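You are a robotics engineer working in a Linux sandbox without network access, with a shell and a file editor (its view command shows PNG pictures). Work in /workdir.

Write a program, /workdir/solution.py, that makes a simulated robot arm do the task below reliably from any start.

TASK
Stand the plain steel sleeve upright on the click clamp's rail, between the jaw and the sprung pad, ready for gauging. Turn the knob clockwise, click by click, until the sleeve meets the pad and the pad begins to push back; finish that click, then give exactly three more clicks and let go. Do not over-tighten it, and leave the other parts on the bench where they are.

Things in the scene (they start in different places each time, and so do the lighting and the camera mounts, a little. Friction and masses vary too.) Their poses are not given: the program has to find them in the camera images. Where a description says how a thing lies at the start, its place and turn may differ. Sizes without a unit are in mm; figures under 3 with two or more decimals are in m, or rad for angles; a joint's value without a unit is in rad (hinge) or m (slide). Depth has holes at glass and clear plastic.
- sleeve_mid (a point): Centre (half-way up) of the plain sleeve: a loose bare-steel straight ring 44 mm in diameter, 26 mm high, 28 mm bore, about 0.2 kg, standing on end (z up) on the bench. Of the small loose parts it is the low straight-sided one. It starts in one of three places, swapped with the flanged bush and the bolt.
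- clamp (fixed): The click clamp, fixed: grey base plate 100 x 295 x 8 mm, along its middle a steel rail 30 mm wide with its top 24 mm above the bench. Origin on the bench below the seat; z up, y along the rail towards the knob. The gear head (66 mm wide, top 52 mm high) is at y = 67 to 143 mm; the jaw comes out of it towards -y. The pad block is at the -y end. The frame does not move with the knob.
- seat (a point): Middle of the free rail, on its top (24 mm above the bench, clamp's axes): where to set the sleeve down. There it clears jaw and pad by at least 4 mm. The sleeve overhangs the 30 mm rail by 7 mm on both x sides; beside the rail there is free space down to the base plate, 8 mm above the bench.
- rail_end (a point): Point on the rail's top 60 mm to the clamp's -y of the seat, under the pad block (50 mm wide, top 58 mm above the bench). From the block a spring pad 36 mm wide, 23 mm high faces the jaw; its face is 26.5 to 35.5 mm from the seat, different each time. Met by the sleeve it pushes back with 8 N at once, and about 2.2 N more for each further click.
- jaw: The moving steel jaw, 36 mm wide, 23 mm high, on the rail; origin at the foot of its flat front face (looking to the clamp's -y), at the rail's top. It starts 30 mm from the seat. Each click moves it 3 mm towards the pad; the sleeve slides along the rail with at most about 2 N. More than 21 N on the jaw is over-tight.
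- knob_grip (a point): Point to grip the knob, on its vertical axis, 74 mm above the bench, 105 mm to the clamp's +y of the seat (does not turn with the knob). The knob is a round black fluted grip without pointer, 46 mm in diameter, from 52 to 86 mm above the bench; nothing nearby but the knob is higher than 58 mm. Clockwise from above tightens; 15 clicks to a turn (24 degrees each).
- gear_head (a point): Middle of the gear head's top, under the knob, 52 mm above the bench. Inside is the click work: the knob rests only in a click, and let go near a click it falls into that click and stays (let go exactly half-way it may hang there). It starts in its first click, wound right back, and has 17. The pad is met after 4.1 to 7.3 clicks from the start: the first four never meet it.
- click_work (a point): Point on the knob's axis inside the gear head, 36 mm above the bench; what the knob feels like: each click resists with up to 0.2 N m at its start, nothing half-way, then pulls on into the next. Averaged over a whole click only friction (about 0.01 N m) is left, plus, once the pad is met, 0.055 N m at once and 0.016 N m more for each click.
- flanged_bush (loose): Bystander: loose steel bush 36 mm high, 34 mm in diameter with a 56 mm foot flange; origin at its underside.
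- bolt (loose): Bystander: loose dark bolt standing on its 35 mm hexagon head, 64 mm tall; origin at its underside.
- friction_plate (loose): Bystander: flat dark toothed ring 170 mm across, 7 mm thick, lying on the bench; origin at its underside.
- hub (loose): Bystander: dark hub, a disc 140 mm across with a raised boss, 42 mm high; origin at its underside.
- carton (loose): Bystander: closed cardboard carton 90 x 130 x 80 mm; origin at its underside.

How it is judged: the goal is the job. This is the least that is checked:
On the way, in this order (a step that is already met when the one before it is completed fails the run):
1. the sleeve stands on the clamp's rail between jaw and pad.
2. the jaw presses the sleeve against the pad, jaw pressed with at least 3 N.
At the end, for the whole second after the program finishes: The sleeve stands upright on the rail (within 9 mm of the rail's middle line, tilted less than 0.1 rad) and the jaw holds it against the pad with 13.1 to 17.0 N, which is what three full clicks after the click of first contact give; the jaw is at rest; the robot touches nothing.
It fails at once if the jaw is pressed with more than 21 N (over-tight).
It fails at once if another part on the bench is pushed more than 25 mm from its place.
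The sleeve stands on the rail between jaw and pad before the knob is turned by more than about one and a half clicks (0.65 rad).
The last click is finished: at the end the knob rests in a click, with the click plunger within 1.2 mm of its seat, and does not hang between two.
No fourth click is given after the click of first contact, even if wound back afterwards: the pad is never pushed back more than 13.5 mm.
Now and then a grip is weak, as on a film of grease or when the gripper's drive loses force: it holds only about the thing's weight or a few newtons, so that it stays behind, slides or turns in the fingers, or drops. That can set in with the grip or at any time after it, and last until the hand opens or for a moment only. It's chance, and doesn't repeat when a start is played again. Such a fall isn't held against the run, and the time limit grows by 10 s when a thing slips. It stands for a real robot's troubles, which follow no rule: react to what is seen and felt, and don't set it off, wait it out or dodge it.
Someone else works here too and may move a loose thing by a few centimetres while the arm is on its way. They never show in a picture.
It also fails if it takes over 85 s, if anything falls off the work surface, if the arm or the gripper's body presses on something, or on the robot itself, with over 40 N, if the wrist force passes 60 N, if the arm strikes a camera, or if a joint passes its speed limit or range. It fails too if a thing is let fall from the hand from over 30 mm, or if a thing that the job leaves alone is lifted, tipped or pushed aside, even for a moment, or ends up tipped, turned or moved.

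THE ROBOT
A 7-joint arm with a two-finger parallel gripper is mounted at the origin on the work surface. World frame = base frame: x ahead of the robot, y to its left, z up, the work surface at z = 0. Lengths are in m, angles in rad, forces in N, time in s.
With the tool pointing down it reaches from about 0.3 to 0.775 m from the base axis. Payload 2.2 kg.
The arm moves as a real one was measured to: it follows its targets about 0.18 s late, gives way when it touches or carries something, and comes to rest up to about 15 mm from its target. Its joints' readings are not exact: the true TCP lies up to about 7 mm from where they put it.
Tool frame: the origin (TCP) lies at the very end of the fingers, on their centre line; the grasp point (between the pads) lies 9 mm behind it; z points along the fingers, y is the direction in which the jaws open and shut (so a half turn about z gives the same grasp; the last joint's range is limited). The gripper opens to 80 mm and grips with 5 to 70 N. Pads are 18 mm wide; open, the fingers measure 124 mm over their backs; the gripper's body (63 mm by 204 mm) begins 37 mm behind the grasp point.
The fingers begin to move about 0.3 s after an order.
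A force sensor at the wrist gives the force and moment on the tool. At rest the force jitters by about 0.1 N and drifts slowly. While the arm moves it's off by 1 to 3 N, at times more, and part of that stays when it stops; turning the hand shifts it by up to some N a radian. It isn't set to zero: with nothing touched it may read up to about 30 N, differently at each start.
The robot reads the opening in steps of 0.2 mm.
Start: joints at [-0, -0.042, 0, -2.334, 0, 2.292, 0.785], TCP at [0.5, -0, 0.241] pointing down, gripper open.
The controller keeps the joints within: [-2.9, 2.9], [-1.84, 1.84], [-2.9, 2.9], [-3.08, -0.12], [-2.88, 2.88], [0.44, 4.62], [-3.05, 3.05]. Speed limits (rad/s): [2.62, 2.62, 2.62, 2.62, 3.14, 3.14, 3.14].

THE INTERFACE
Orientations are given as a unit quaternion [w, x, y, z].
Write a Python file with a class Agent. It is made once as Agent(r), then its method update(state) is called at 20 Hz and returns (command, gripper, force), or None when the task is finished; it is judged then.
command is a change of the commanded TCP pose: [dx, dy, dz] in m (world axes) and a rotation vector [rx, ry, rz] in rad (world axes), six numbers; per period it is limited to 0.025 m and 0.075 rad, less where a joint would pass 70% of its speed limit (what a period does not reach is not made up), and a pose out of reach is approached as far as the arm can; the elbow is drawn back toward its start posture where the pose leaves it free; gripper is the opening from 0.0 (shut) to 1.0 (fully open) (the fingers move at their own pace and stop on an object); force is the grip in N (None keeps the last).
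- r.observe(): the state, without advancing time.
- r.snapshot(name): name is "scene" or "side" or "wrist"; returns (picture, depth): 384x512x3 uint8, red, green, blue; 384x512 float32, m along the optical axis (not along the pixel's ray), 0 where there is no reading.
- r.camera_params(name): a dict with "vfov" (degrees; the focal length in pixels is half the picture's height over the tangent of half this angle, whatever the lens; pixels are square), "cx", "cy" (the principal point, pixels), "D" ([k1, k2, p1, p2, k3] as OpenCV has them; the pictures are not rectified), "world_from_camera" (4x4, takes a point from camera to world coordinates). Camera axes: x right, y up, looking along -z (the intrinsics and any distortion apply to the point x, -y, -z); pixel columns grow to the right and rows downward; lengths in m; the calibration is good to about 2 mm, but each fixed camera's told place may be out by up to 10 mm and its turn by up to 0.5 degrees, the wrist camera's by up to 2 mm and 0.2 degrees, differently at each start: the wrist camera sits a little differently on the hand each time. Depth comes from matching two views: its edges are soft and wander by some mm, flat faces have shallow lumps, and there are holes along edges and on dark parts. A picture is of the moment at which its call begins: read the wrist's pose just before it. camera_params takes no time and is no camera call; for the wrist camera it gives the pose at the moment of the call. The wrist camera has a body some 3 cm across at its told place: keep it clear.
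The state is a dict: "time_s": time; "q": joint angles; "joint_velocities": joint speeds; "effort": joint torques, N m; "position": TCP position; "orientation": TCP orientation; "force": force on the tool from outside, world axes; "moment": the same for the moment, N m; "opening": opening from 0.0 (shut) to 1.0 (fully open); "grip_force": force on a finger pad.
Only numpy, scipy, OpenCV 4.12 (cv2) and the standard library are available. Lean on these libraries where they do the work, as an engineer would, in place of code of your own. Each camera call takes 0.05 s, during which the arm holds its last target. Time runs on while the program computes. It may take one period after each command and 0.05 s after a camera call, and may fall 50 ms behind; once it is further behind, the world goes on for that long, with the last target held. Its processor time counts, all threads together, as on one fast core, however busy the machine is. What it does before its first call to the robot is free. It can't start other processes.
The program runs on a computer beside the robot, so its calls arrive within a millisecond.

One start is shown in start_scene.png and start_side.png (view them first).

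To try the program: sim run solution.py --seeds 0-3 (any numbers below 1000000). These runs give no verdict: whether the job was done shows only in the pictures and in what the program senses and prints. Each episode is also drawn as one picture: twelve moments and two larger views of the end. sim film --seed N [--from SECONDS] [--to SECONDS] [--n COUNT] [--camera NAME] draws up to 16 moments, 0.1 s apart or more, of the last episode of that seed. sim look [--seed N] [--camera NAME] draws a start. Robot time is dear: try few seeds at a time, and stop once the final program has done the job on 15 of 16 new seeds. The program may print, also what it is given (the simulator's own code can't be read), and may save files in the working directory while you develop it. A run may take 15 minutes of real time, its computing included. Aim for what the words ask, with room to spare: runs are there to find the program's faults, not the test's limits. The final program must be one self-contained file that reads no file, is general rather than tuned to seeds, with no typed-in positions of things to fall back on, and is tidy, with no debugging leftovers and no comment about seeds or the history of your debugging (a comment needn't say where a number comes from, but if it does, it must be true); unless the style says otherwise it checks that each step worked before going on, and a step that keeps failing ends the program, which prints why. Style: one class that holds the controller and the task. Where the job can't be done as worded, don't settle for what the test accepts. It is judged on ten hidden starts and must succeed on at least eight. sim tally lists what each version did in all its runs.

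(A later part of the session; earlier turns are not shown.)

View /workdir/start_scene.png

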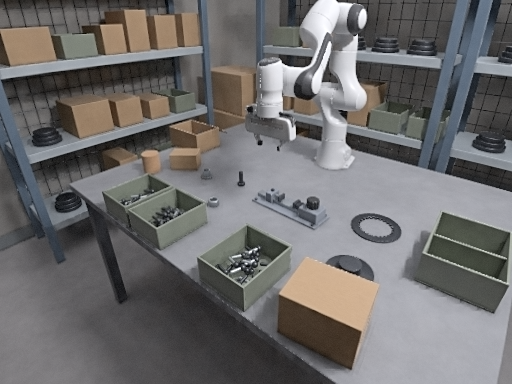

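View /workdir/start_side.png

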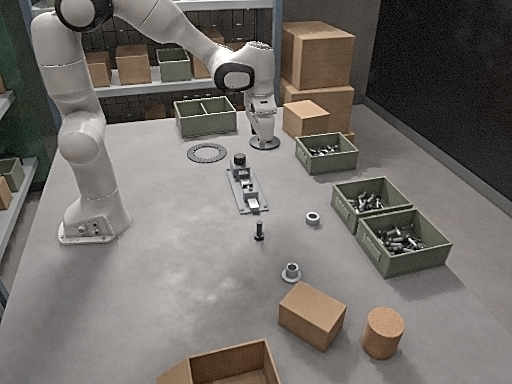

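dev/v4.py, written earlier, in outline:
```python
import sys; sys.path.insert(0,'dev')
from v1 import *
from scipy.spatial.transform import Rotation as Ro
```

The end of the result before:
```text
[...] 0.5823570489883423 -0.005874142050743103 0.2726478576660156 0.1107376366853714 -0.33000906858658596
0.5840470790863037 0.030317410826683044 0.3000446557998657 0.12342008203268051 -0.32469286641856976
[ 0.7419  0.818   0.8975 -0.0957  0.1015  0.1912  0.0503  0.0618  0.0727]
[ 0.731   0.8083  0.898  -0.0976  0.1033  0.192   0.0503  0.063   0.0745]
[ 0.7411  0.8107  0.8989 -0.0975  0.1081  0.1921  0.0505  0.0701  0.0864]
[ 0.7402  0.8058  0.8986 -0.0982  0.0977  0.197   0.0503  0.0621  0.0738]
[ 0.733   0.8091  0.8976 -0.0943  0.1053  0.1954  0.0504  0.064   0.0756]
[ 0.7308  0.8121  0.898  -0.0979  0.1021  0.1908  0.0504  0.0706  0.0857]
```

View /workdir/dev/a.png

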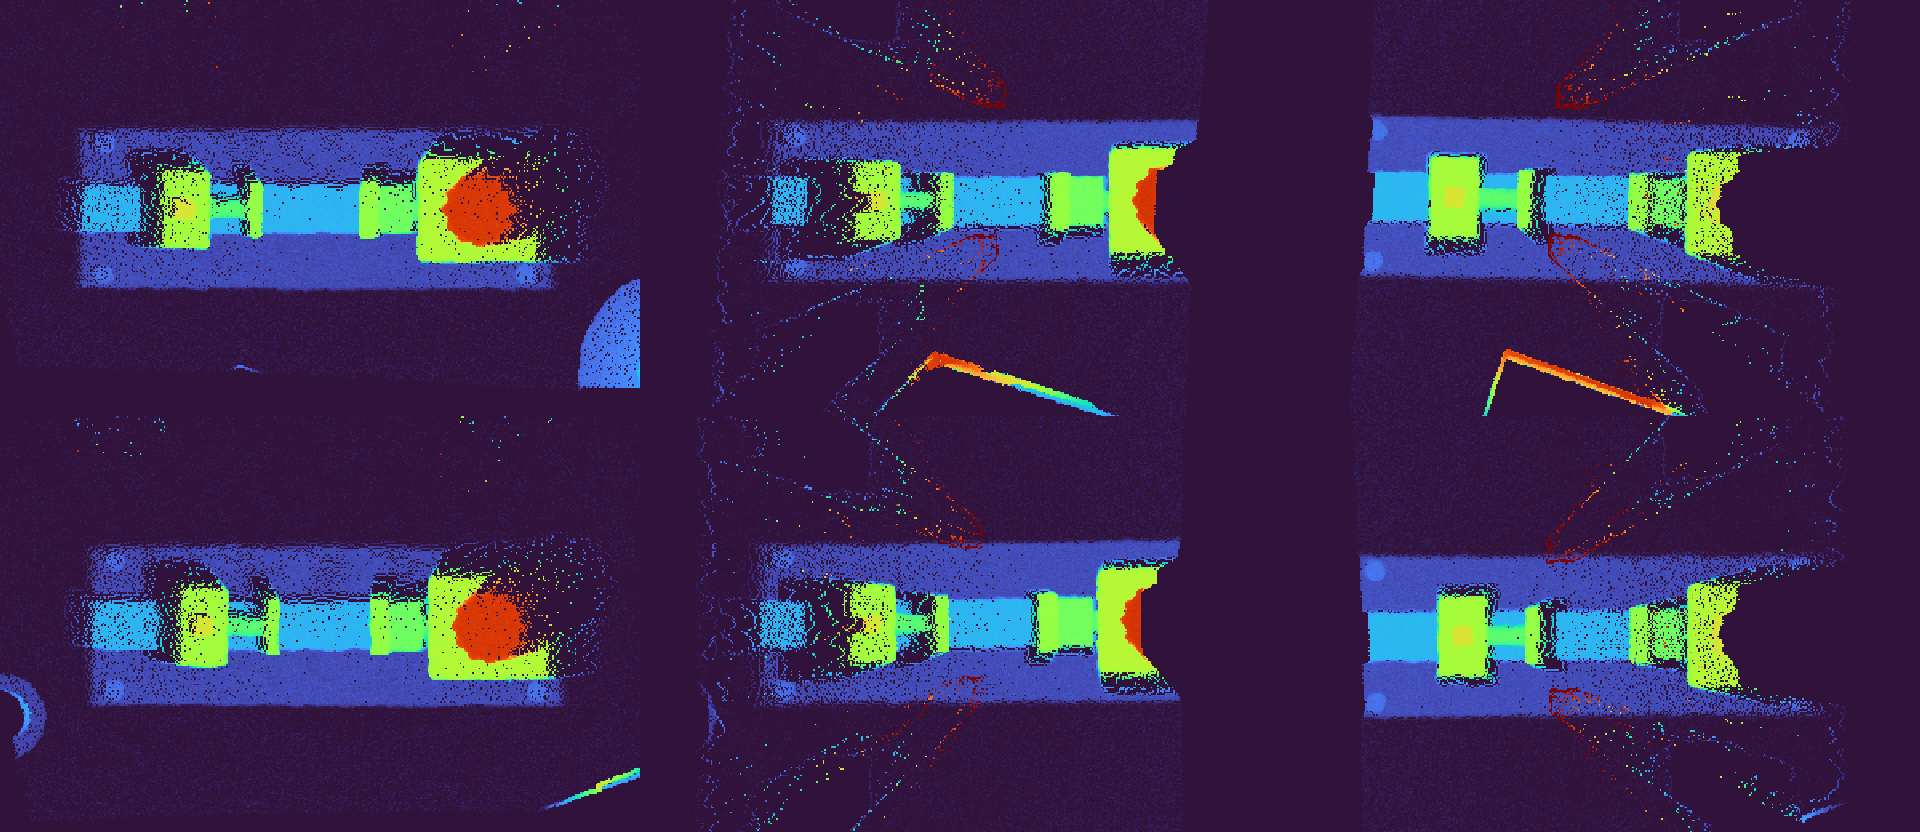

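```bash
cd /workdir; cat > solution.py <<'E'
"""Stand the sleeve in the click clamp and tighten it to three clicks past first contact."""
from collections import deque

import cv2
import numpy as np
from scipy.optimize import least_squares
from scipy.spatial.transform import Rotation

DT = 0.05
MM = 1e-3
DOWN = Rotation.from_rotvec([np.pi, 0, 0])

# Hand.
FULL_OPEN = 80 * MM
CAMERA_AHEAD = 71 * MM          # along the tool's x
CAMERA_ABOVE = 93 * MM
WRIST_AT_ZERO_YAW = 0.785       # last joint with the tool's x pointing away from the base
WRIST_LIMIT = 2.75

# Sleeve.
SLEEVE_R, BORE_R, SLEEVE_H = 22 * MM, 14 * MM, 26 * MM
GRIP_HEIGHT = 9 * MM            # fingertips above the sleeve's underside

# Clamp, in its own frame.
RAIL_TOP, JAW_START, KNOB_Y, KNOB_R, KNOB_TOP = 24 * MM, 30 * MM, 105 * MM, 23 * MM, 86 * MM
KNOB_TIP_Z = 65 * MM            # fingertips when the knob is gripped
CLICK, CLICK_TRAVEL = np.radians(24), 3 * MM
FREE_CLICKS, LATEST_CONTACT, EXTRA_CLICKS = 4, 8, 3
PAD_TORQUE, PAD_TORQUE_PER_CLICK = 0.055, 0.016

# Boxes as (half width, y from, y to, top); the jaw's and pad's y count from their faces.
FRAME_BOXES = MM * np.array([[50, -145, 150, 8], [15, -145, 67, 24], [33, 67, 143, 52]])
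JAW_BOXES = MM * np.array([[18, 0, 12, 48], [15, 12, 35, 44.5]])
PAD_BOXES = MM * np.array([[18, -8, 0, 48], [5, -35, -8, 41.5]])
BLOCK_BOXES = MM * np.array([[25, -65, -35, 50], [6, -56, -44, 58]])


class Failure(Exception):
    """A step that could not be completed."""


def turn(xy, angle):
    """Plane vectors turned anticlockwise by angle."""
    c, s = np.cos(angle), np.sin(angle)
    return np.asarray(xy) @ np.array([[c, s], [-s, c]])


def to_frame(points, origin, yaw):
    """Points in the upright frame that stands on the bench at origin."""
    return np.c_[turn(points[:, :2] - origin, -yaw), points[:, 2]]


def solid_distance(*excess):
    """Signed distance to a solid, from how far the points lie beyond each of its bounds."""
    outside = np.sqrt(sum(np.maximum(e, 0) ** 2 for e in excess))
    return outside + np.minimum(np.maximum.reduce(excess), 0)


def clamp_distance(points, pose):
    """Signed distance to the clamp; pose is x, y, yaw and the y of jaw, pad and unloaded pad."""
    x, y, z = to_frame(points, pose[:2], pose[2]).T
    parts = [z, solid_distance(np.hypot(x, y - KNOB_Y) - KNOB_R, z - KNOB_TOP)]
    for boxes, shift in zip((FRAME_BOXES, JAW_BOXES, PAD_BOXES, BLOCK_BOXES), (0, *pose[3:])):
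        for half, y0, y1, top in boxes:
            parts.append(solid_distance(np.abs(x) - half, np.maximum(y0 + shift - y, y - y1 - shift), z - top))
    return np.minimum.reduce(parts)


def thin(points, count):
    """About count of the points, evenly picked."""
    return points[::max(1, len(points) // count)]
E
cat > dev/v5.py <<'E'
import sys; sys.path.insert(0,'dev'); sys.path.insert(0,'.')
from v4 import *
from solution import *
import time
for f in sorted(glob.glob('dev/p_*.pkl')):
    sn,log=pickle.load(open(f,'rb'))
    x0=[.6265,.113,.33] if sn[3][3]['position'][0]>.6 else [.5833,.004,-.32]
    for im,de,p,st in sn:
        P=level(de,p,st); ok=de>0
        hand=cv2.dilate((ok&(P[...,2]>st['position'][2]-.015)).astype(np.uint8),np.ones((15,15)))>0
        T=p['world_from_camera']; 
        for thr in (1,.008,.005):
            dd=np.where(ok,de,np.nan).astype(np.float32)
            rng=cv2.dilate(np.where(ok,de,0).astype(np.float32),np.ones((3,3)))-cv2.erode(np.where(ok,de,9).astype(np.float32),np.ones((3,3)))
            Q=P[ok&~hand&(rng<thr)]
            L=to_frame(Q,x0[:2],x0[2]); Q=Q[(abs(L[:,0])<.06)&(abs(L[:,1])<.155)]
            x=np.r_[x0,.03,-.031,-.031]; t=time.time()
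            for sc in (.003,.001):
                x=least_squares(lambda x:clamp_distance(thin(Q,8000),x),x,loss='cauchy',f_scale=sc,x_scale=[1,1,10,1,1,1],max_nfev=12).x
            print(thr,(x*1000).round(1),'%.2f'%(time.time()-t),len(Q))
        print()
E
python3 dev/v5.py
```

```text
1 [628.6 117.6 321.   29.6 -31.9 -30. ] 0.16 17304
0.008 [628.6 117.8 325.3  29.2 -32.2 -29.5] 0.24 14582
0.005 [627.1 117.8 328.2  29.3 -32.5 -32.3] 0.27 12548

1 [631.3 118.1 331.4  29.6 -32.  -29.9] 0.15 46240
0.008 [631.2 118.2 332.7  29.8 -32.1 -30. ] 0.13 42104
0.005 [630.7 118.6 335.7  29.7 -32.5 -30.6] 0.16 38591

1 [631.1 119.7 331.8  29.6 -32.2 -30.2] 0.14 85152
0.008 [631.4 119.8 333.7  29.5 -31.9 -30.2] 0.12 80724
0.005 [630.7 119.6 329.2  29.3 -32.  -30.3] 0.13 76506

1 [633.4 116.1 330.2  28.2 -32.8 -31. ] 0.13 56443
0.008 [633.2 116.6 330.6  28.  -33.2 -31.5] 0.17 51982
0.005 [631.8 116.4 323.6  27.9 -33.6 -31.8] 0.13 48954

1 [634.3 120.  331.9  30.3 -31.5 -29.7] 0.11 59167
0.008 [634.2 120.  329.3  30.2 -31.6 -29.1] 0.13 55740
0.005 [633.9 119.9 325.8  30.2 -31.5 -31.1] 0.13 53387

1 [ 582.7   13.  -326.6   29.4  -28.1  -27.3] 0.42 15985
0.008 [ 583.1   13.4 -326.3   28.9  -30.5  -27.5] 0.28 13051
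0.005 [ 583.1   13.9 -344.6   27.9  -31.9  -30.1] 0.36 11440

1 [ 585.2   15.1 -320.3   29.9  -28.3  -25.5] 0.14 45898
0.008 [ 585.    15.3 -318.4   30.3  -28.5  -25.5] 0.14 41610
0.005 [ 584.9   15.8 -318.2   29.7  -28.9  -26. ] 0.18 38164

1 [ 585.5   16.9 -318.6   29.3  -28.2  -25.9] 0.14 85141
0.008 [ 585.4   16.9 -316.6   29.4  -28.3  -25.8] 0.15 80592
0.005 [ 584.9   17.1 -318.7   29.4  -28.5  -25.9] 0.14 76768

1 [ 588.1   13.4 -319.6   28.3  -20.7  -26.6] 0.13 56203
0.008 [ 588.2   14.  -319.7   28.6  -21.2  -27.1] 0.15 51799
0.005 [ 589.4   13.6 -316.4   28.3  -21.2  -27.1] 0.16 48558

1 [ 587.3   17.9 -321.9   18.7  -27.2  -25.2] 0.14 57744
0.008 [ 587.1   18.  -318.1   18.6  -27.3  -25. ] 0.15 54198
0.005 [ 588.8   17.4 -323.6   18.7  -27.3  -26.3] 0.14 51537
```

```bash
cd /workdir; cat >> solution.py <<'E'


def tube_distance(points, centre, axis):
    """Signed distance to the sleeve."""
    offset = points - centre
    along = offset @ axis
    radial = np.linalg.norm(offset - np.outer(along, axis), axis=1)
    return solid_distance(np.maximum(radial - SLEEVE_R, BORE_R - radial), np.abs(along) - SLEEVE_H / 2)


def robust_fit(residual, start):
    """Least squares that narrows in on the points which agree with the model."""
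    for scale in (3 * MM, MM):
        start = least_squares(residual, start, loss="cauchy", f_scale=scale, x_scale="jac", max_nfev=12).x
    return start


def height_map(points, cell=2 * MM):
    """Highest point over each cell (-1 where nothing is seen), and the map's corner."""
    points = points[np.hypot(points[:, 0], points[:, 1]) < 0.95]
    corner = points[:, :2].min(axis=0)
    index = ((points[:, :2] - corner) / cell).astype(int)
    heights = np.full(index.max(axis=0) + 1, -1, np.float32)
    np.maximum.at(heights, tuple(index.T), points[:, 2].astype(np.float32))
    return np.where(heights < -0.5, cv2.dilate(heights, np.ones((3, 3))), heights), corner + cell / 2


def round_tops(points, top, inner, outer, cell=2 * MM):
    """Centres of free-standing rings or discs whose top is at the given height, best first."""
    heights, corner = height_map(points, cell)
    radius = np.hypot(*np.mgrid[-20:21, -20:21]) * cell

    def share(mask, r0, r1):
        kernel = ((radius >= r0) & (radius <= r1)).astype(np.float32)
        return cv2.filter2D(mask.astype(np.float32), -1, kernel / kernel.sum(), borderType=cv2.BORDER_CONSTANT)

    level = np.abs(heights - top) < 3.5 * MM
    score = (share(level, inner, outer - MM) - share(level, outer + 4 * MM, outer + 10 * MM)
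             - 3 * share(heights > top + 5 * MM, 0, outer))
    if inner > 0:
        score -= share(level, 0, inner - 5 * MM)
    peaks = np.argwhere((score > 0.45) & (score == cv2.dilate(score, np.ones((15, 15)))))
    return [corner + cell * peak for peak in sorted(peaks, key=lambda peak: -score[tuple(peak)])]


def fit_clamp(points, pose, free):
    """The clamp's pose with the first `free` numbers refined, and the share of points that fit it."""
    local = to_frame(points, pose[:2], pose[2])
    points = thin(points[(np.abs(local[:, 0]) < 0.06) & (np.abs(local[:, 1]) < 0.155)], 6000)
    if len(points) < 500:
        return pose, 0.0
    fitted = robust_fit(lambda p: clamp_distance(points, np.r_[p, pose[free:]]), pose[:free])
    pose = np.r_[fitted, pose[free:]]
    return pose, np.mean(np.abs(clamp_distance(points, pose)) < 2.5 * MM)


def find_clamp(points):
    """The clamp's pose from an overview: its knob first, then the direction of its rail."""
    for knob in round_tops(points, KNOB_TOP, 0, KNOB_R - 2 * MM)[:3]:
        near = thin(points[(np.linalg.norm(points[:, :2] - knob, axis=1) < 0.26) & (points[:, 2] > 5 * MM)], 1200)
        poses = [np.r_[knob - turn([0, KNOB_Y], yaw), yaw, JAW_START, -31 * MM, -31 * MM]
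                 for yaw in np.radians(np.arange(-180, 180, 3))]
        best = max(poses, key=lambda pose: np.sum(np.abs(clamp_distance(near, pose)) < 3 * MM))
        pose, agreement = fit_clamp(points, best, 3)
        if agreement > 0.65:
            return pose
    return None


def fit_sleeve(points, centre):
    """The upright sleeve's centre refined from a guess."""
    offset = points - centre
    near = thin(points[(np.hypot(offset[:, 0], offset[:, 1]) < SLEEVE_R + 3 * MM)
                       & (offset[:, 2] > 0) & (offset[:, 2] < SLEEVE_H)], 1500)
    return robust_fit(lambda c: tube_distance(near, c, np.array([0, 0, 1.0])), centre)


def find_sleeve(points, support=0.0, near=None):
    """Centre of the sleeve standing at the given height, or None."""
    if near is not None:
        points = points[np.linalg.norm(points[:, :2] - near[:2], axis=1) < 0.12]
    found = round_tops(points, support + SLEEVE_H, BORE_R + MM, SLEEVE_R) if len(points) else []
    return fit_sleeve(points, np.r_[found[0], support + SLEEVE_H / 2]) if found else None


def hand_clearance(obstacles, tip, yaw):
    """Least distance from the open hand with its camera to the obstacle points."""
    x, y, z = (to_frame(obstacles, tip[:2], yaw) - [0, 0, tip[2]]).T
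    fingers = solid_distance(np.abs(x) - 12 * MM, np.abs(y) - 62 * MM, -z)
    body = solid_distance(np.abs(x) - 32 * MM, np.abs(y) - 102 * MM, 46 * MM - z)
    camera = solid_distance(np.abs(x - CAMERA_AHEAD) - 22 * MM, np.abs(y) - 28 * MM, CAMERA_ABOVE - 22 * MM - z)
    return np.sort(np.r_[np.minimum.reduce([fingers, body, camera]), np.ones(4)])[3]


class Agent:
    """Controller and task. The task is a generator that yields once per control period.

    Places are given in the bench frame: the robot's own frame, levelled and shifted in height
    so that the bench, as the wrist camera last saw it, is the plane z = 0.
    """

    def __init__(self, r):
        self.r = r
        self.rays = self.pixel_rays(r.camera_params("wrist"))
        self.state = r.observe()
        self.level = Rotation.identity()
        self.bench_z = 0.0
        self.goal = self.state["position"].copy()
        ahead = self.rotation().apply([1, 0, 0])
        self.yaw = np.arctan2(ahead[1], ahead[0])
        self.sent = (self.goal.copy(), self.rotation())
        self.past_goals = deque([self.sent] * 5, maxlen=5)
        self.trim = np.zeros(6)
        self.opening, self.grip = 1.0, 40.0
        self.clamp = None
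        self.surroundings = None
        self.task = self.run()

    def update(self, state):
        self.state = state
        try:
            return next(self.task, None)
        except Failure as failure:
            print(f"Stopped: {failure}")
            return None

    # Motion

    def rotation(self):
        return Rotation.from_quat(self.state["orientation"], scalar_first=True)

    def tip(self):
        return self.state["position"] - [0, 0, self.bench_z]

    def width(self):
        return self.state["opening"] * FULL_OPEN

    def step(self, trim=True):
        """One period towards the goal. The trim integrates away what friction and load leave."""
        attitude = self.level.inv() * Rotation.from_rotvec([0, 0, self.yaw]) * DOWN
        due_position, due_attitude = self.past_goals[0]
        error = np.r_[due_position - self.state["position"], (due_attitude * self.rotation().inv()).as_rotvec()]
        limit = np.repeat([4 * MM, 0.01], 3)
        self.trim += 0.15 * np.clip(error, -limit, limit) * trim
        self.trim = np.clip(self.trim, -6 * limit, 6 * limit)
        self.past_goals.append((self.goal.copy(), attitude))
        target = (self.goal + self.trim[:3], Rotation.from_rotvec(self.trim[3:]) * attitude)
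        command = np.r_[target[0] - self.sent[0], (target[1] * self.sent[1].inv()).as_rotvec()]
        self.sent = target
        yield command, self.opening, self.grip

    def wait(self, seconds, trim=True):
        for _ in range(round(seconds / DT)):
            yield from self.step(trim)

    def move(self, place, yaw=None, speed=0.3, settle=2 * MM, stop=None, trim=True):
        """Straight move of the fingertips; returns False if `stop` ended it early."""
        start, start_yaw = self.goal.copy(), self.yaw
        shift = np.asarray(place) + [0, 0, self.bench_z] - start
        swing = 0.0 if yaw is None else yaw - start_yaw
        length = np.linalg.norm(shift)
        seconds = max(1.5 * length / speed, 2.2 * np.sqrt(length), 1.5 * abs(swing) / 1.35, 0.3)
        count = int(np.ceil(seconds / DT))
        for i in range(1, count + 25):
            t = min(i / count, 1.0)
            part = t * t * (3 - 2 * t)
            self.goal, self.yaw = start + part * shift, start_yaw + part * swing
            yield from self.step(trim)
            if stop is not None and stop():
                self.goal = self.state["position"].copy()
                return False
            if i >= count and (settle is None or (
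                    i >= count + 6 and np.linalg.norm(self.goal - self.state["position"]) < settle)):
                break
        return True

    def rise(self, height):
        if self.tip()[2] < height:
            yield from self.move([*self.goal[:2], height], settle=None)

    def pressing(self, force):
        """A test of whether something now pushes the hand up with more than the given force."""
        rest = self.state["force"][2]
        recent = deque([0.0, 0.0], maxlen=2)

        def test():
            recent.append(self.state["force"][2] - rest)
            return min(recent) > force
        return test

    def close_hand(self, force):
        self.opening, self.grip = 0.0, force
        yield from self.wait(0.45, trim=False)
        yield from self.fingers_at_rest()

    def open_hand(self, width=FULL_OPEN):
        self.opening = width / FULL_OPEN
        yield from self.wait(0.45, trim=False)
        yield from self.fingers_at_rest()

    def fingers_at_rest(self):
        for _ in range(12):
            before = self.width()
            yield from self.wait(0.15, trim=False)
            if abs(self.width() - before) < 0.3 * MM:
                return

    @staticmethod
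    def wrist_angle(place, yaw):
        """The last joint's angle with the hand pointing down at place."""
        return WRIST_AT_ZERO_YAW + np.arctan2(place[1], place[0]) - yaw

    def clearest_yaw(self, obstacles, tip, yaws, preferred):
        """The reachable yaw that keeps the hand clear, as near the preferred one as may be."""
        obstacles = obstacles[(np.linalg.norm(obstacles[:, :2] - tip[:2], axis=1) < 0.14)
                              & (obstacles[:, 2] > max(tip[2] - 5 * MM, 5 * MM))]
        obstacles = thin(obstacles, 3000)
        yaws = [yaw for yaw in yaws if abs(self.wrist_angle(tip, yaw)) < WRIST_LIMIT]
        return max(yaws, key=lambda yaw: min(hand_clearance(obstacles, tip, yaw), 18 * MM)
                   - 3 * MM * abs(yaw - preferred))

    # Vision

    @staticmethod
    def pixel_rays(camera, shape=(384, 512)):
        focal = shape[0] / 2 / np.tan(np.radians(camera["vfov"]) / 2)
        matrix = np.array([[focal, 0, camera["cx"]], [0, focal, camera["cy"]], [0, 0, 1]])
        pixels = np.stack(np.meshgrid(np.arange(shape[1]), np.arange(shape[0])), axis=-1).astype(float)
        plane = cv2.undistortPoints(pixels.reshape(-1, 1, 2), matrix, np.asarray(camera["D"])).reshape(-1, 2)
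        return np.c_[plane[:, 0], -plane[:, 1], -np.ones(len(plane))]

    def look(self):
        """Wrist camera points in the bench frame: those clear of the hand, and those at the hand."""
        self.state = self.r.observe()
        camera = self.r.camera_params("wrist")["world_from_camera"]
        depth = self.r.snapshot("wrist")[1]
        origin = self.state["position"]
        points = (self.rays * depth.reshape(-1, 1)) @ camera[:3, :3].T + (camera[:3, 3] - origin)
        seen = depth.ravel() > 0
        tool = points @ self.rotation().as_matrix()
        hand = seen & (tool[:, 2] < 12 * MM) & (np.abs(tool[:, 0]) < 35 * MM) & (np.abs(tool[:, 1]) < 0.11)
        clear = seen & (cv2.dilate(hand.reshape(depth.shape).astype(np.uint8), np.ones((15, 15))).ravel() == 0)
        self.level_on_bench(thin(points[clear], 5000))
        points = points @ self.level.as_matrix().T + self.tip()
        return points[clear], points[seen & ~clear]

    def level_on_bench(self, points):
        """Update the bench frame from points given relative to the fingertips."""
        points = self.level.apply(points)
        heights = points[:, 2] + self.tip()[2]
        design = np.c_[points[:, :2], np.ones(len(points))]
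        plane = np.zeros(3)
        first = (20, 10, 6) if self.surroundings is None else ()
        for band in (*first, 4, 3, 2, 2):
            on_bench = np.abs(heights - design @ plane) < band * MM
            if on_bench.mean() < 0.15:
                return
            plane = np.linalg.lstsq(design[on_bench], heights[on_bench], rcond=None)[0]
        self.level = Rotation.from_rotvec([-plane[1], plane[0], 0]) * self.level
        self.bench_z += plane[2]

    def camera_over(self, place, height, yaw):
        """Bring the camera straight over a place, with the fingertips at the given height."""
        yield from self.move([*(place[:2] - turn([CAMERA_AHEAD, 0], yaw)), height], yaw, settle=4 * MM)

    def on_clamp(self, x, y):
        return self.clamp[:2] + turn([x, y], self.clamp[2])

    def survey(self):
        """Look over the bench from high up until the clamp and the sleeve are both found."""
        views = []
        for side in (0.0, -0.2, 0.2):
            yield from self.move([0.53, side, 0.37], 0.0, speed=0.4, settle=8 * MM)
            views.append(self.look()[0])
            self.surroundings = np.vstack(views)
            if self.clamp is None:
                self.clamp = find_clamp(views[-1])
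            sleeve = find_sleeve(self.surroundings)
            if self.clamp is not None and sleeve is not None:
                return sleeve
        raise Failure("the clamp is not to be seen" if self.clamp is None else "no upright sleeve is to be seen")

    def view_clamp(self):
        """Points from over the seat, the rail lying across the picture."""
        yield from self.camera_over(self.on_clamp(0, 10 * MM), 0.14, self.clamp[2])
        return self.look()[0]

    def measure_gap(self):
        """Place the clamp exactly and measure from the jaw's face to the pad's."""
        points = yield from self.view_clamp()
        self.clamp, _ = fit_clamp(points, self.clamp, 3)
        x, y, z = to_frame(points, self.clamp[:2], self.clamp[2]).T
        face = (np.abs(x) < 13 * MM) & (np.abs(z - 36 * MM) < 6 * MM)
        jaw, pad = y[face & (np.abs(y - JAW_START) < 6 * MM)], y[face & (y < -20 * MM) & (y > -38 * MM)]
        if min(len(jaw), len(pad)) < 15:
            raise Failure("the faces of jaw and pad are not to be seen")
        self.clamp[4:] = JAW_START - (np.median(jaw) - np.median(pad))
        self.clamp, agreement = fit_clamp(points, self.clamp, 3)
        print('gap',np.median(jaw),np.median(pad),len(jaw),len(pad),agreement,self.clamp,fit_clamp(points, self.clamp, 6))

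    # The sleeve

    def pick(self, sleeve):
        """Grip the sleeve and lift it; returns whether it came along."""
        support = sleeve[2] - SLEEVE_H / 2
        carry_yaw = self.clamp[2] + np.pi / 2
        yaws = carry_yaw + np.radians(np.arange(-180, 180, 6))
        obstacles = self.surroundings

        def plan():
            others = obstacles[np.linalg.norm(obstacles[:, :2] - sleeve[:2], axis=1) > SLEEVE_R + 10 * MM]
            tip = np.r_[sleeve[:2], support + GRIP_HEIGHT]
            return tip, self.clearest_yaw(others, tip, yaws, carry_yaw)

        tip, yaw = plan()
        yield from self.camera_over(sleeve, 0.14, yaw)
        for _ in range(5):
            points = self.look()[0]
            seen = find_sleeve(points, support, near=sleeve)
            if seen is None:
                return False
            if np.linalg.norm(seen[:2] - self.tip()[:2]) < 4 * MM:
                break
            obstacles = np.vstack([points, self.surroundings[
                np.linalg.norm(self.surroundings[:, :2] - sleeve[:2], axis=1) > SLEEVE_R + 10 * MM]])
            sleeve = seen
            tip, yaw = plan()
            print('pick',self.state['time_s'],sleeve,yaw)
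            yield from self.move([*tip[:2], 0.085], yaw)
        print('pick2',self.state['time_s'],seen)
        if not (yield from self.move([*seen[:2], tip[2]], speed=0.12, stop=self.pressing(8.0))):
            return False
        yield from self.close_hand(50.0)
        print('closed',self.state['time_s'],self.width(),self.state['grip_force'])
        self.look()
        yield from self.move([*self.goal[:2], 0.095], speed=0.15)
        self.look()
        return self.holding()

    def holding(self):
        return abs(self.width() - 2 * SLEEVE_R) < 3 * MM

    def place(self):
        """Set the held sleeve down in the middle of the free rail."""
        middle = (self.clamp[3] + self.clamp[4]) / 2
        square = self.clamp[2] + np.pi / 2
        tip = np.r_[self.on_clamp(0, middle), RAIL_TOP + GRIP_HEIGHT]
        others = self.surroundings[np.abs(to_frame(self.surroundings, self.clamp[:2], self.clamp[2])[:, 0]) > 0.06]
        yaw = self.clearest_yaw(others, tip, square + np.radians(np.arange(-28, 29, 4)), square)
        yield from self.move([*tip[:2], 0.095], yaw, speed=0.25)
        self.clamp, agreement = fit_clamp(self.look()[0], self.clamp, 3)
        print('place',self.state['time_s'],self.clamp,agreement,yaw-square)
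        tip[:2] = self.on_clamp(0, middle)
        yield from self.move([*tip[:2], 0.07], settle=1.2 * MM)
        touch = self.pressing(5.0)
        if (yield from self.move(tip + [0, 0, 5 * MM], speed=0.08, stop=touch, settle=None)):
            yield from self.move(tip - [0, 0, 3 * MM], speed=0.015, stop=touch)
        print('down',self.state['time_s'],self.tip()-tip)
        yield from self.open_hand(66 * MM)
        yield from self.rise(0.12)
        self.opening = 1.0

    # The knob

    def run(self):
        sleeve = yield from self.survey()
        print(self.state['time_s'],sleeve,self.clamp)
        yield from self.measure_gap()
        if not (yield from self.pick(sleeve)):
            raise Failure('pick')
        yield from self.place()
        points = yield from self.view_clamp()
        s=find_sleeve(points,RAIL_TOP,self.clamp)
        self.clamp,a=fit_clamp(points,self.clamp,3)
        print('seated',self.state['time_s'],a,None if s is None else to_frame(s[None],self.clamp[:2],self.clamp[2]))
        c=(self.clamp[3]-self.clamp[4]-.044)/.003
        total=int(np.ceil(c-.1))+3
        print('contact',c,total)
        knob=self.on_clamp(0,KNOB_Y)
        yaw=self.wrist_angle(knob,0)-(2.2-total*CLICK)
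        yield from self.camera_over(knob,.12,yaw)
        p=self.look()[0]
        top=p[(np.linalg.norm(p[:,:2]-knob,axis=1)<.035)&(p[:,2]>KNOB_TOP-.005)]
        m=cv2.moments(cv2.convexHull((top[:,:2]*1000).astype(np.float32))); k=np.array([m['m10'],m['m01']])/m['m00']/1000
        print('knob',self.state['time_s'],k,k-knob,np.sqrt(m['m00']/np.pi))
        yield from self.move([*k,.1],settle=None)
        yield from self.move([*k,KNOB_TIP_Z],speed=.1,settle=.001,stop=self.pressing(8))
        self.marks=[self.state['time_s']]
        yield from self.close_hand(50)
        print('closed',self.state['time_s'],self.width())
        for i in range(total):
            self.marks.append(self.state['time_s'])
            y0=self.yaw
            for j in range(1,19):
                t=j/18; self.yaw=y0-CLICK*t*t*(3-2*t)
                yield from self.step(np.array([0,0,0,0,0,0]))
            yield from self.wait(.25,False)
        self.marks.append(self.state['time_s'])
        yield from self.open_hand()
        yield from self.rise(.12)
        points = yield from self.view_clamp()
        s=find_sleeve(points,RAIL_TOP,self.clamp)
        self.clamp[3]-=total*.003; self.clamp[4]=self.clamp[3]-.044
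        self.clamp,a=fit_clamp(points,self.clamp,3)
        print('end',self.state['time_s'],a,self.clamp,fit_clamp(points,self.clamp,5),None if s is None else to_frame(s[None],self.clamp[:2],self.clamp[2]))
E
cat > dev/tail.py <<'E'

import pickle as _pk, time as _tm
np.set_printoptions(precision=4,suppress=True,linewidth=200)
_A=Agent
class _R:
    def __init__(s,r): s.r=r; s.sn=[]
    def observe(s): s.st=s.r.observe(); return s.st
    def camera_params(s,n): s.p=s.r.camera_params(n); return s.p
    def snapshot(s,n):
        o=s.r.snapshot(n); s.sn.append((o[0],o[1],s.p,s.st)); return o
class Agent(_A):
    def __init__(s,r):
        s.log=[]; s.marks=[]; super().__init__(_R(r))
    def update(s,st):
        s.log.append((st,s.goal.copy(),s.yaw,s.trim.copy(),s.bench_z))
        try: o=super().update(st)
        except Exception:
            import traceback; print(traceback.format_exc()); o=None
        if o is None or (st['time_s']>84 and not hasattr(s,'dumped')):
            s.dumped=1
            f='dev/log/%d.pkl'%(_tm.time()*1000); print(f)
            _pk.dump((s.r.sn,s.log,s.marks,s.clamp,getattr(s,'dbg',None)),open(f,'wb'))
        return o
E
mkdir -p dev/log; cat solution.py dev/tail.py > dev/t.py; sim run dev/t.py --seeds 0-2
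```

```text
seed 0: ran (42.29 s, 0.69 s of it while the program computed)
  peaks (forces smoothed over 0.04 s; joint_speed as a share of its limit): {'wrist_N': 13.97, 'joint_speed': 0.52}
  printed:
    1.15 [ 0.49   -0.3161  0.0126] [ 0.5838  0.0133 -0.3302  0.03   -0.031  -0.031 ]
    gap 0.02817630866216932 -0.028625609282799384 73 129 0.9735921094495704 [ 0.586   0.0168 -0.3214  0.03   -0.0268 -0.0268] (array([ 0.5859,  0.0166, -0.3186,  0.0292, -0.0275, -0.0259]), np.float64(0.975055608516047))
    pick 6.0583 [ 0.4895 -0.315   0.013 ] 1.14467130236354
    pick2 7.2083 [ 0.4914 -0.3154  0.0131]
    closed 9.5083 0.042852173913043475 50.00192265026271
    place 14.0583 [ 0.588   0.0134 -0.3211  0.03   -0.0268 -0.0268] 0.9772690106295994 0.0
    down 17.6583 [-0.0005  0.0001  0.0011]
    seated 21.2583 0.9289324068224889 [[0.0004 0.0026 0.037 ]]
    contact 4.267305981656237 8
    knob 24.4167 [0.6238 0.1106] [ 0.005  -0.0061] 22.42174378179449
    closed 27.7167 0.04101565217391305
    end 40.7667 0.9189792663476875 [ 0.5861  0.0171 -0.3195  0.006  -0.038  -0.0268] (array([ 0.586 ,  0.017 , -0.3192,  0.0038, -0.03  , -0.0268]), np.float64(0.9211783439490446)) [[ 0.0002 -0.017   0.037 ]]
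    dev/log/1799213922719.pkl
seed 1: ran (43.6 s, 0.65 s of it while the program computed)
  peaks (forces smoothed over 0.04 s; joint_speed as a share of its limit): {'wrist_N': 14.25, 'joint_speed': 0.55}
  printed:
    1.15 [ 0.5306 -0.2037  0.0126] [ 0.6293  0.1172  0.316   0.03   -0.031  -0.031 ]
    gap 0.02902882966876772 -0.031890144046800406 56 169 0.9717087285002411 [ 0.6314  0.1198  0.3309  0.03   -0.0309 -0.0309] (array([ 0.6314,  0.1198,  0.3311,  0.0294, -0.0321, -0.0305]), np.float64(0.9713872367786529))
    pick 6.4917 [ 0.5313 -0.2062  0.0127] 2.425264782935803
    pick2 7.5917 [ 0.5339 -0.2051  0.0128]
    closed 9.9917 0.042852173913043475 49.99851765227504
    place 15.0917 [ 0.6335  0.1157  0.3316  0.03   -0.0309 -0.0309] 0.9738033635187581 0.0
    down 18.2917 [0.0008 0.0003 0.0007]
    seated 21.8917 0.9317180616740088 [[-0.0011  0.0006  0.0367]]
    contact 5.6396579051893765 9
    knob 24.95 [0.6031 0.2131] [ 0.0062 -0.0062] 22.167886062499022
    closed 28.25 0.04101565217391305
    end 42.05 0.9162395900064062 [ 0.6314  0.1201  0.332   0.003  -0.041  -0.0309] (array([ 0.6312,  0.12  ,  0.3305,  0.0009, -0.033 , -0.0309]), np.float64(0.9176263595649392)) [[-0.0013 -0.0202  0.0367]]
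    dev/log/1799213922958.pkl
seed 2: ran (42.98 s, 0.62 s of it while the program computed)
  peaks (forces smoothed over 0.04 s; joint_speed as a share of its limit): {'wrist_N': 14.66, 'joint_speed': 0.52}; upsets: ['sleeve was moved 19 mm at 4.8 s']
  printed:
    1.15 [ 0.5588 -0.1105  0.0128] [ 0.4837  0.0594 -0.2788  0.03   -0.031  -0.031 ]
    gap 0.02820413727650793 -0.030227359373129103 78 136 0.9700062814070352 [ 0.4867  0.0648 -0.2686  0.03   -0.0284 -0.0284] (array([ 0.4867,  0.0647, -0.2687,  0.0295, -0.0294, -0.0279]), np.float64(0.9714465014119862))
    pick 6.5 [ 0.5803 -0.1204  0.0127] 1.3022204333021556
    pick2 8.4 [ 0.5802 -0.1201  0.0128]
    closed 10.75 0.042852173913043475 50.01051440834999
    place 15.0 [ 0.4892  0.0608 -0.2685  0.03   -0.0284 -0.0284] 0.9803132633999138 0.0
    down 18.5583 [-0.0006 -0.0001  0.0012]
    seated 22.1583 0.9294468887492143 [[0.0015 0.0016 0.0367]]
    contact 4.810498883212344 8
    knob 25.375 [0.5198 0.1597] [ 0.0056 -0.0063] 22.287473383965736
    closed 28.525 0.04101565217391305
    end 41.475 0.916235294117647 [ 0.4867  0.065  -0.2683  0.006  -0.038  -0.0284] (array([ 0.4868,  0.0651, -0.268 ,  0.0029, -0.03  , -0.0284]), np.float64(0.9205702647657841)) [[ 0.0011 -0.017   0.0368]]
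    dev/log/1799213923590.pkl
seed 0 drawn, picture: /workdir/pics/film_11_0.png
seed 1 drawn, picture: /workdir/pics/film_11_1.png
seed 2 drawn, picture: /workdir/pics/film_11_2.png
3 run
```

View /workdir/pics/film_11_1.png

```bash
cd /workdir; cat > dev/pl.py <<'E'
import sys,pickle,glob,numpy as np,cv2
from scipy.spatial.transform import Rotation as Ro
np.set_printoptions(precision=3,suppress=True,linewidth=200)
def plot(series,lo,hi,w=1500,h=220,marks=(),x=None):
    im=np.full((h,w,3),255,np.uint8); cols=[(255,0,0),(0,150,0),(0,0,255),(0,0,0)]
    X=lambda v:((np.asarray(v)-x.min())/(x.max()-x.min())*(w-1)).astype(int); Y=lambda v:np.clip((hi-np.asarray(v))/(hi-lo)*h,-5,h+5).astype(int)
    for v in np.linspace(lo,hi,7): cv2.line(im,(0,int(Y(v))),(w,int(Y(v))),(210,210,210)); cv2.putText(im,'%.2f'%v,(0,int(Y(v))-2),0,.4,(0,0,0))
    for m in marks: cv2.line(im,(int(X(m)),0),(int(X(m)),h),(200,200,200))
    for s,c in zip(series,cols): cv2.polylines(im,[np.c_[X(x),Y(s)].astype(np.int32)],False,c)
    return im
def load(f):
    sn,log,marks,clamp,dbg=pickle.load(open(f,'rb'))
    g=lambda k:np.array([l[0][k] for l in log])
    R=Ro.from_quat(g('orientation'),scalar_first=True).apply([1,0,0]); yaw=np.unwrap(np.arctan2(R[:,1],R[:,0]))
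    return sn,log,marks,g,yaw
if __name__=='__main__':
  out=[]
  for f in sys.argv[1:]:
    sn,log,marks,g,yaw=load(f); t=g('time_s'); m=(t>marks[0]-.3)&(t<marks[-1]+1); i0=np.argmax(m)
    F=g('force')-g('force')[i0]; M=g('moment')-g('moment')[i0:i0+8].mean(0); i1=np.argmax(t>=marks[1]); a=(yaw[i1]-yaw)/np.radians(24)
    out+=[plot([M[m,2]],-.3,.3,x=a[m],marks=range(12)),plot(F[m].T,-15,15,x=t[m],marks=marks,h=130),plot((g('position')-g('position')[i0])[m].T*1000,-6,6,x=t[m],marks=marks,h=130)]
    mm=[]
    for k in range(len(marks)-2):
        s=(t>=marks[k+1])&(t<=marks[k+2]); mm.append(np.trapezoid(M[s,2],a[s])/(a[s][-1]-a[s][0]))
    print(np.array(mm),a[np.searchsorted(t,marks)],g('opening')[np.searchsorted(t,marks)]*80)
  cv2.imwrite('dev/a.png',np.vstack(out))
E
python3 dev/pl.py dev/log/*.pkl
```

View /workdir/dev/a.png

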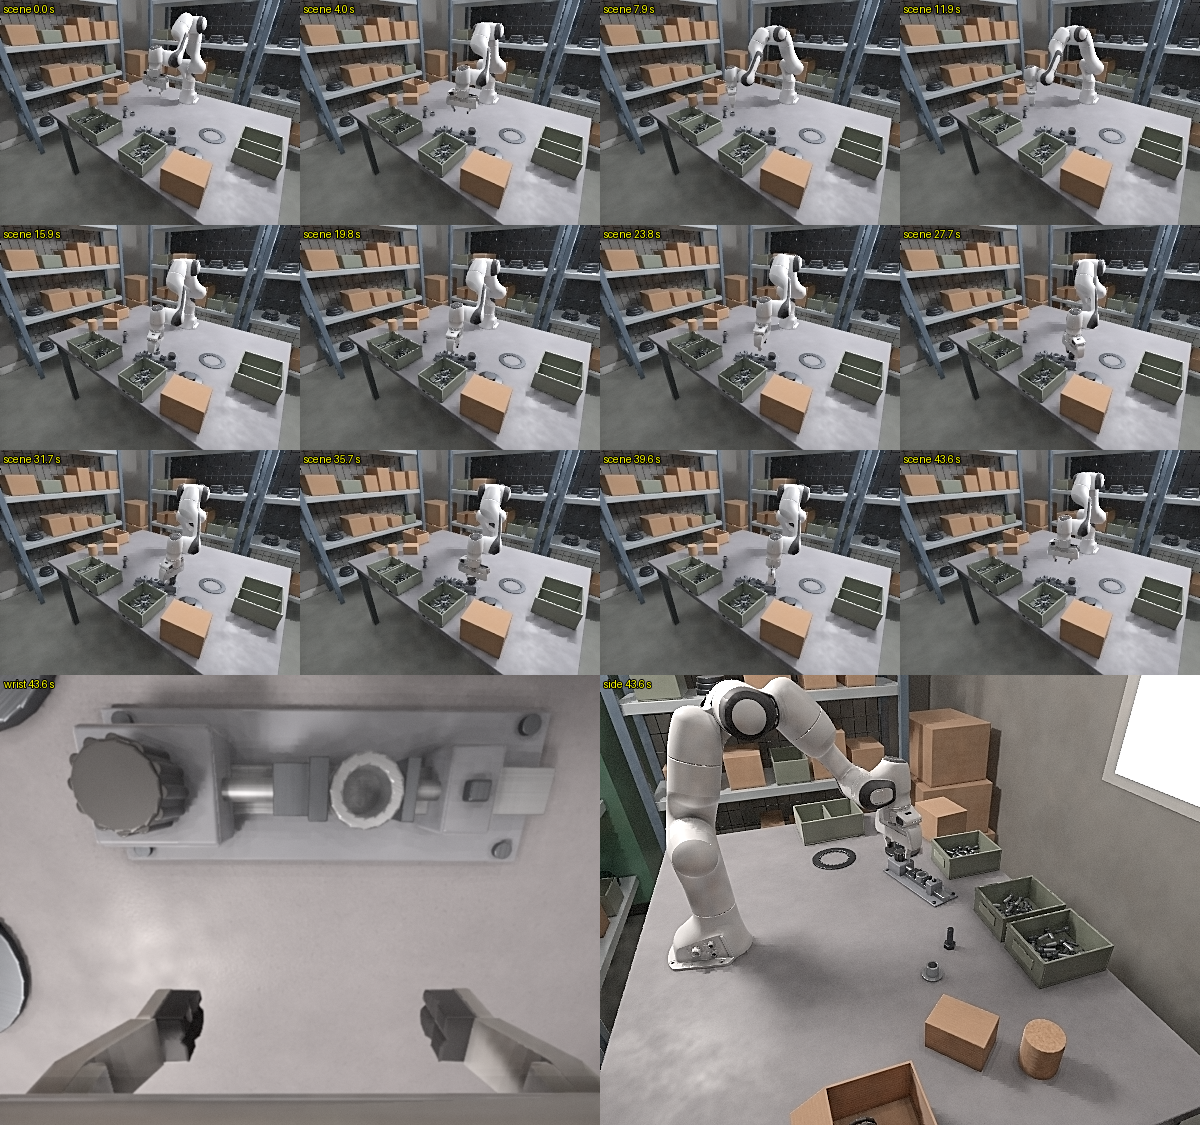

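```text
[0.035 0.024 0.027 0.03  0.07  0.14  0.181 0.219] [-0.021  0.     0.957  1.957  2.958  3.96   4.955  5.953  6.95   7.949] [80.042 41.016 41.016 41.016 41.016 41.016 41.016 41.016 41.016 41.016]
[ 0.017 -0.019 -0.041 -0.073 -0.104 -0.121 -0.051 -0.01   0.048] [-0.02   0.     0.959  1.96   2.96   3.96   4.961  5.959  6.954  7.952  8.95 ] [80.042 41.016 41.016 41.016 41.016 41.016 41.016 41.016 41.016 41.016 41.016]
[0.041 0.043 0.052 0.046 0.048 0.124 0.153 0.182] [-0.025  0.     0.956  1.955  2.956  3.957  4.957  5.949  6.947  7.945] [80.042 41.016 41.016 41.016 41.016 41.016 41.016 41.016 41.016 41.016]
```

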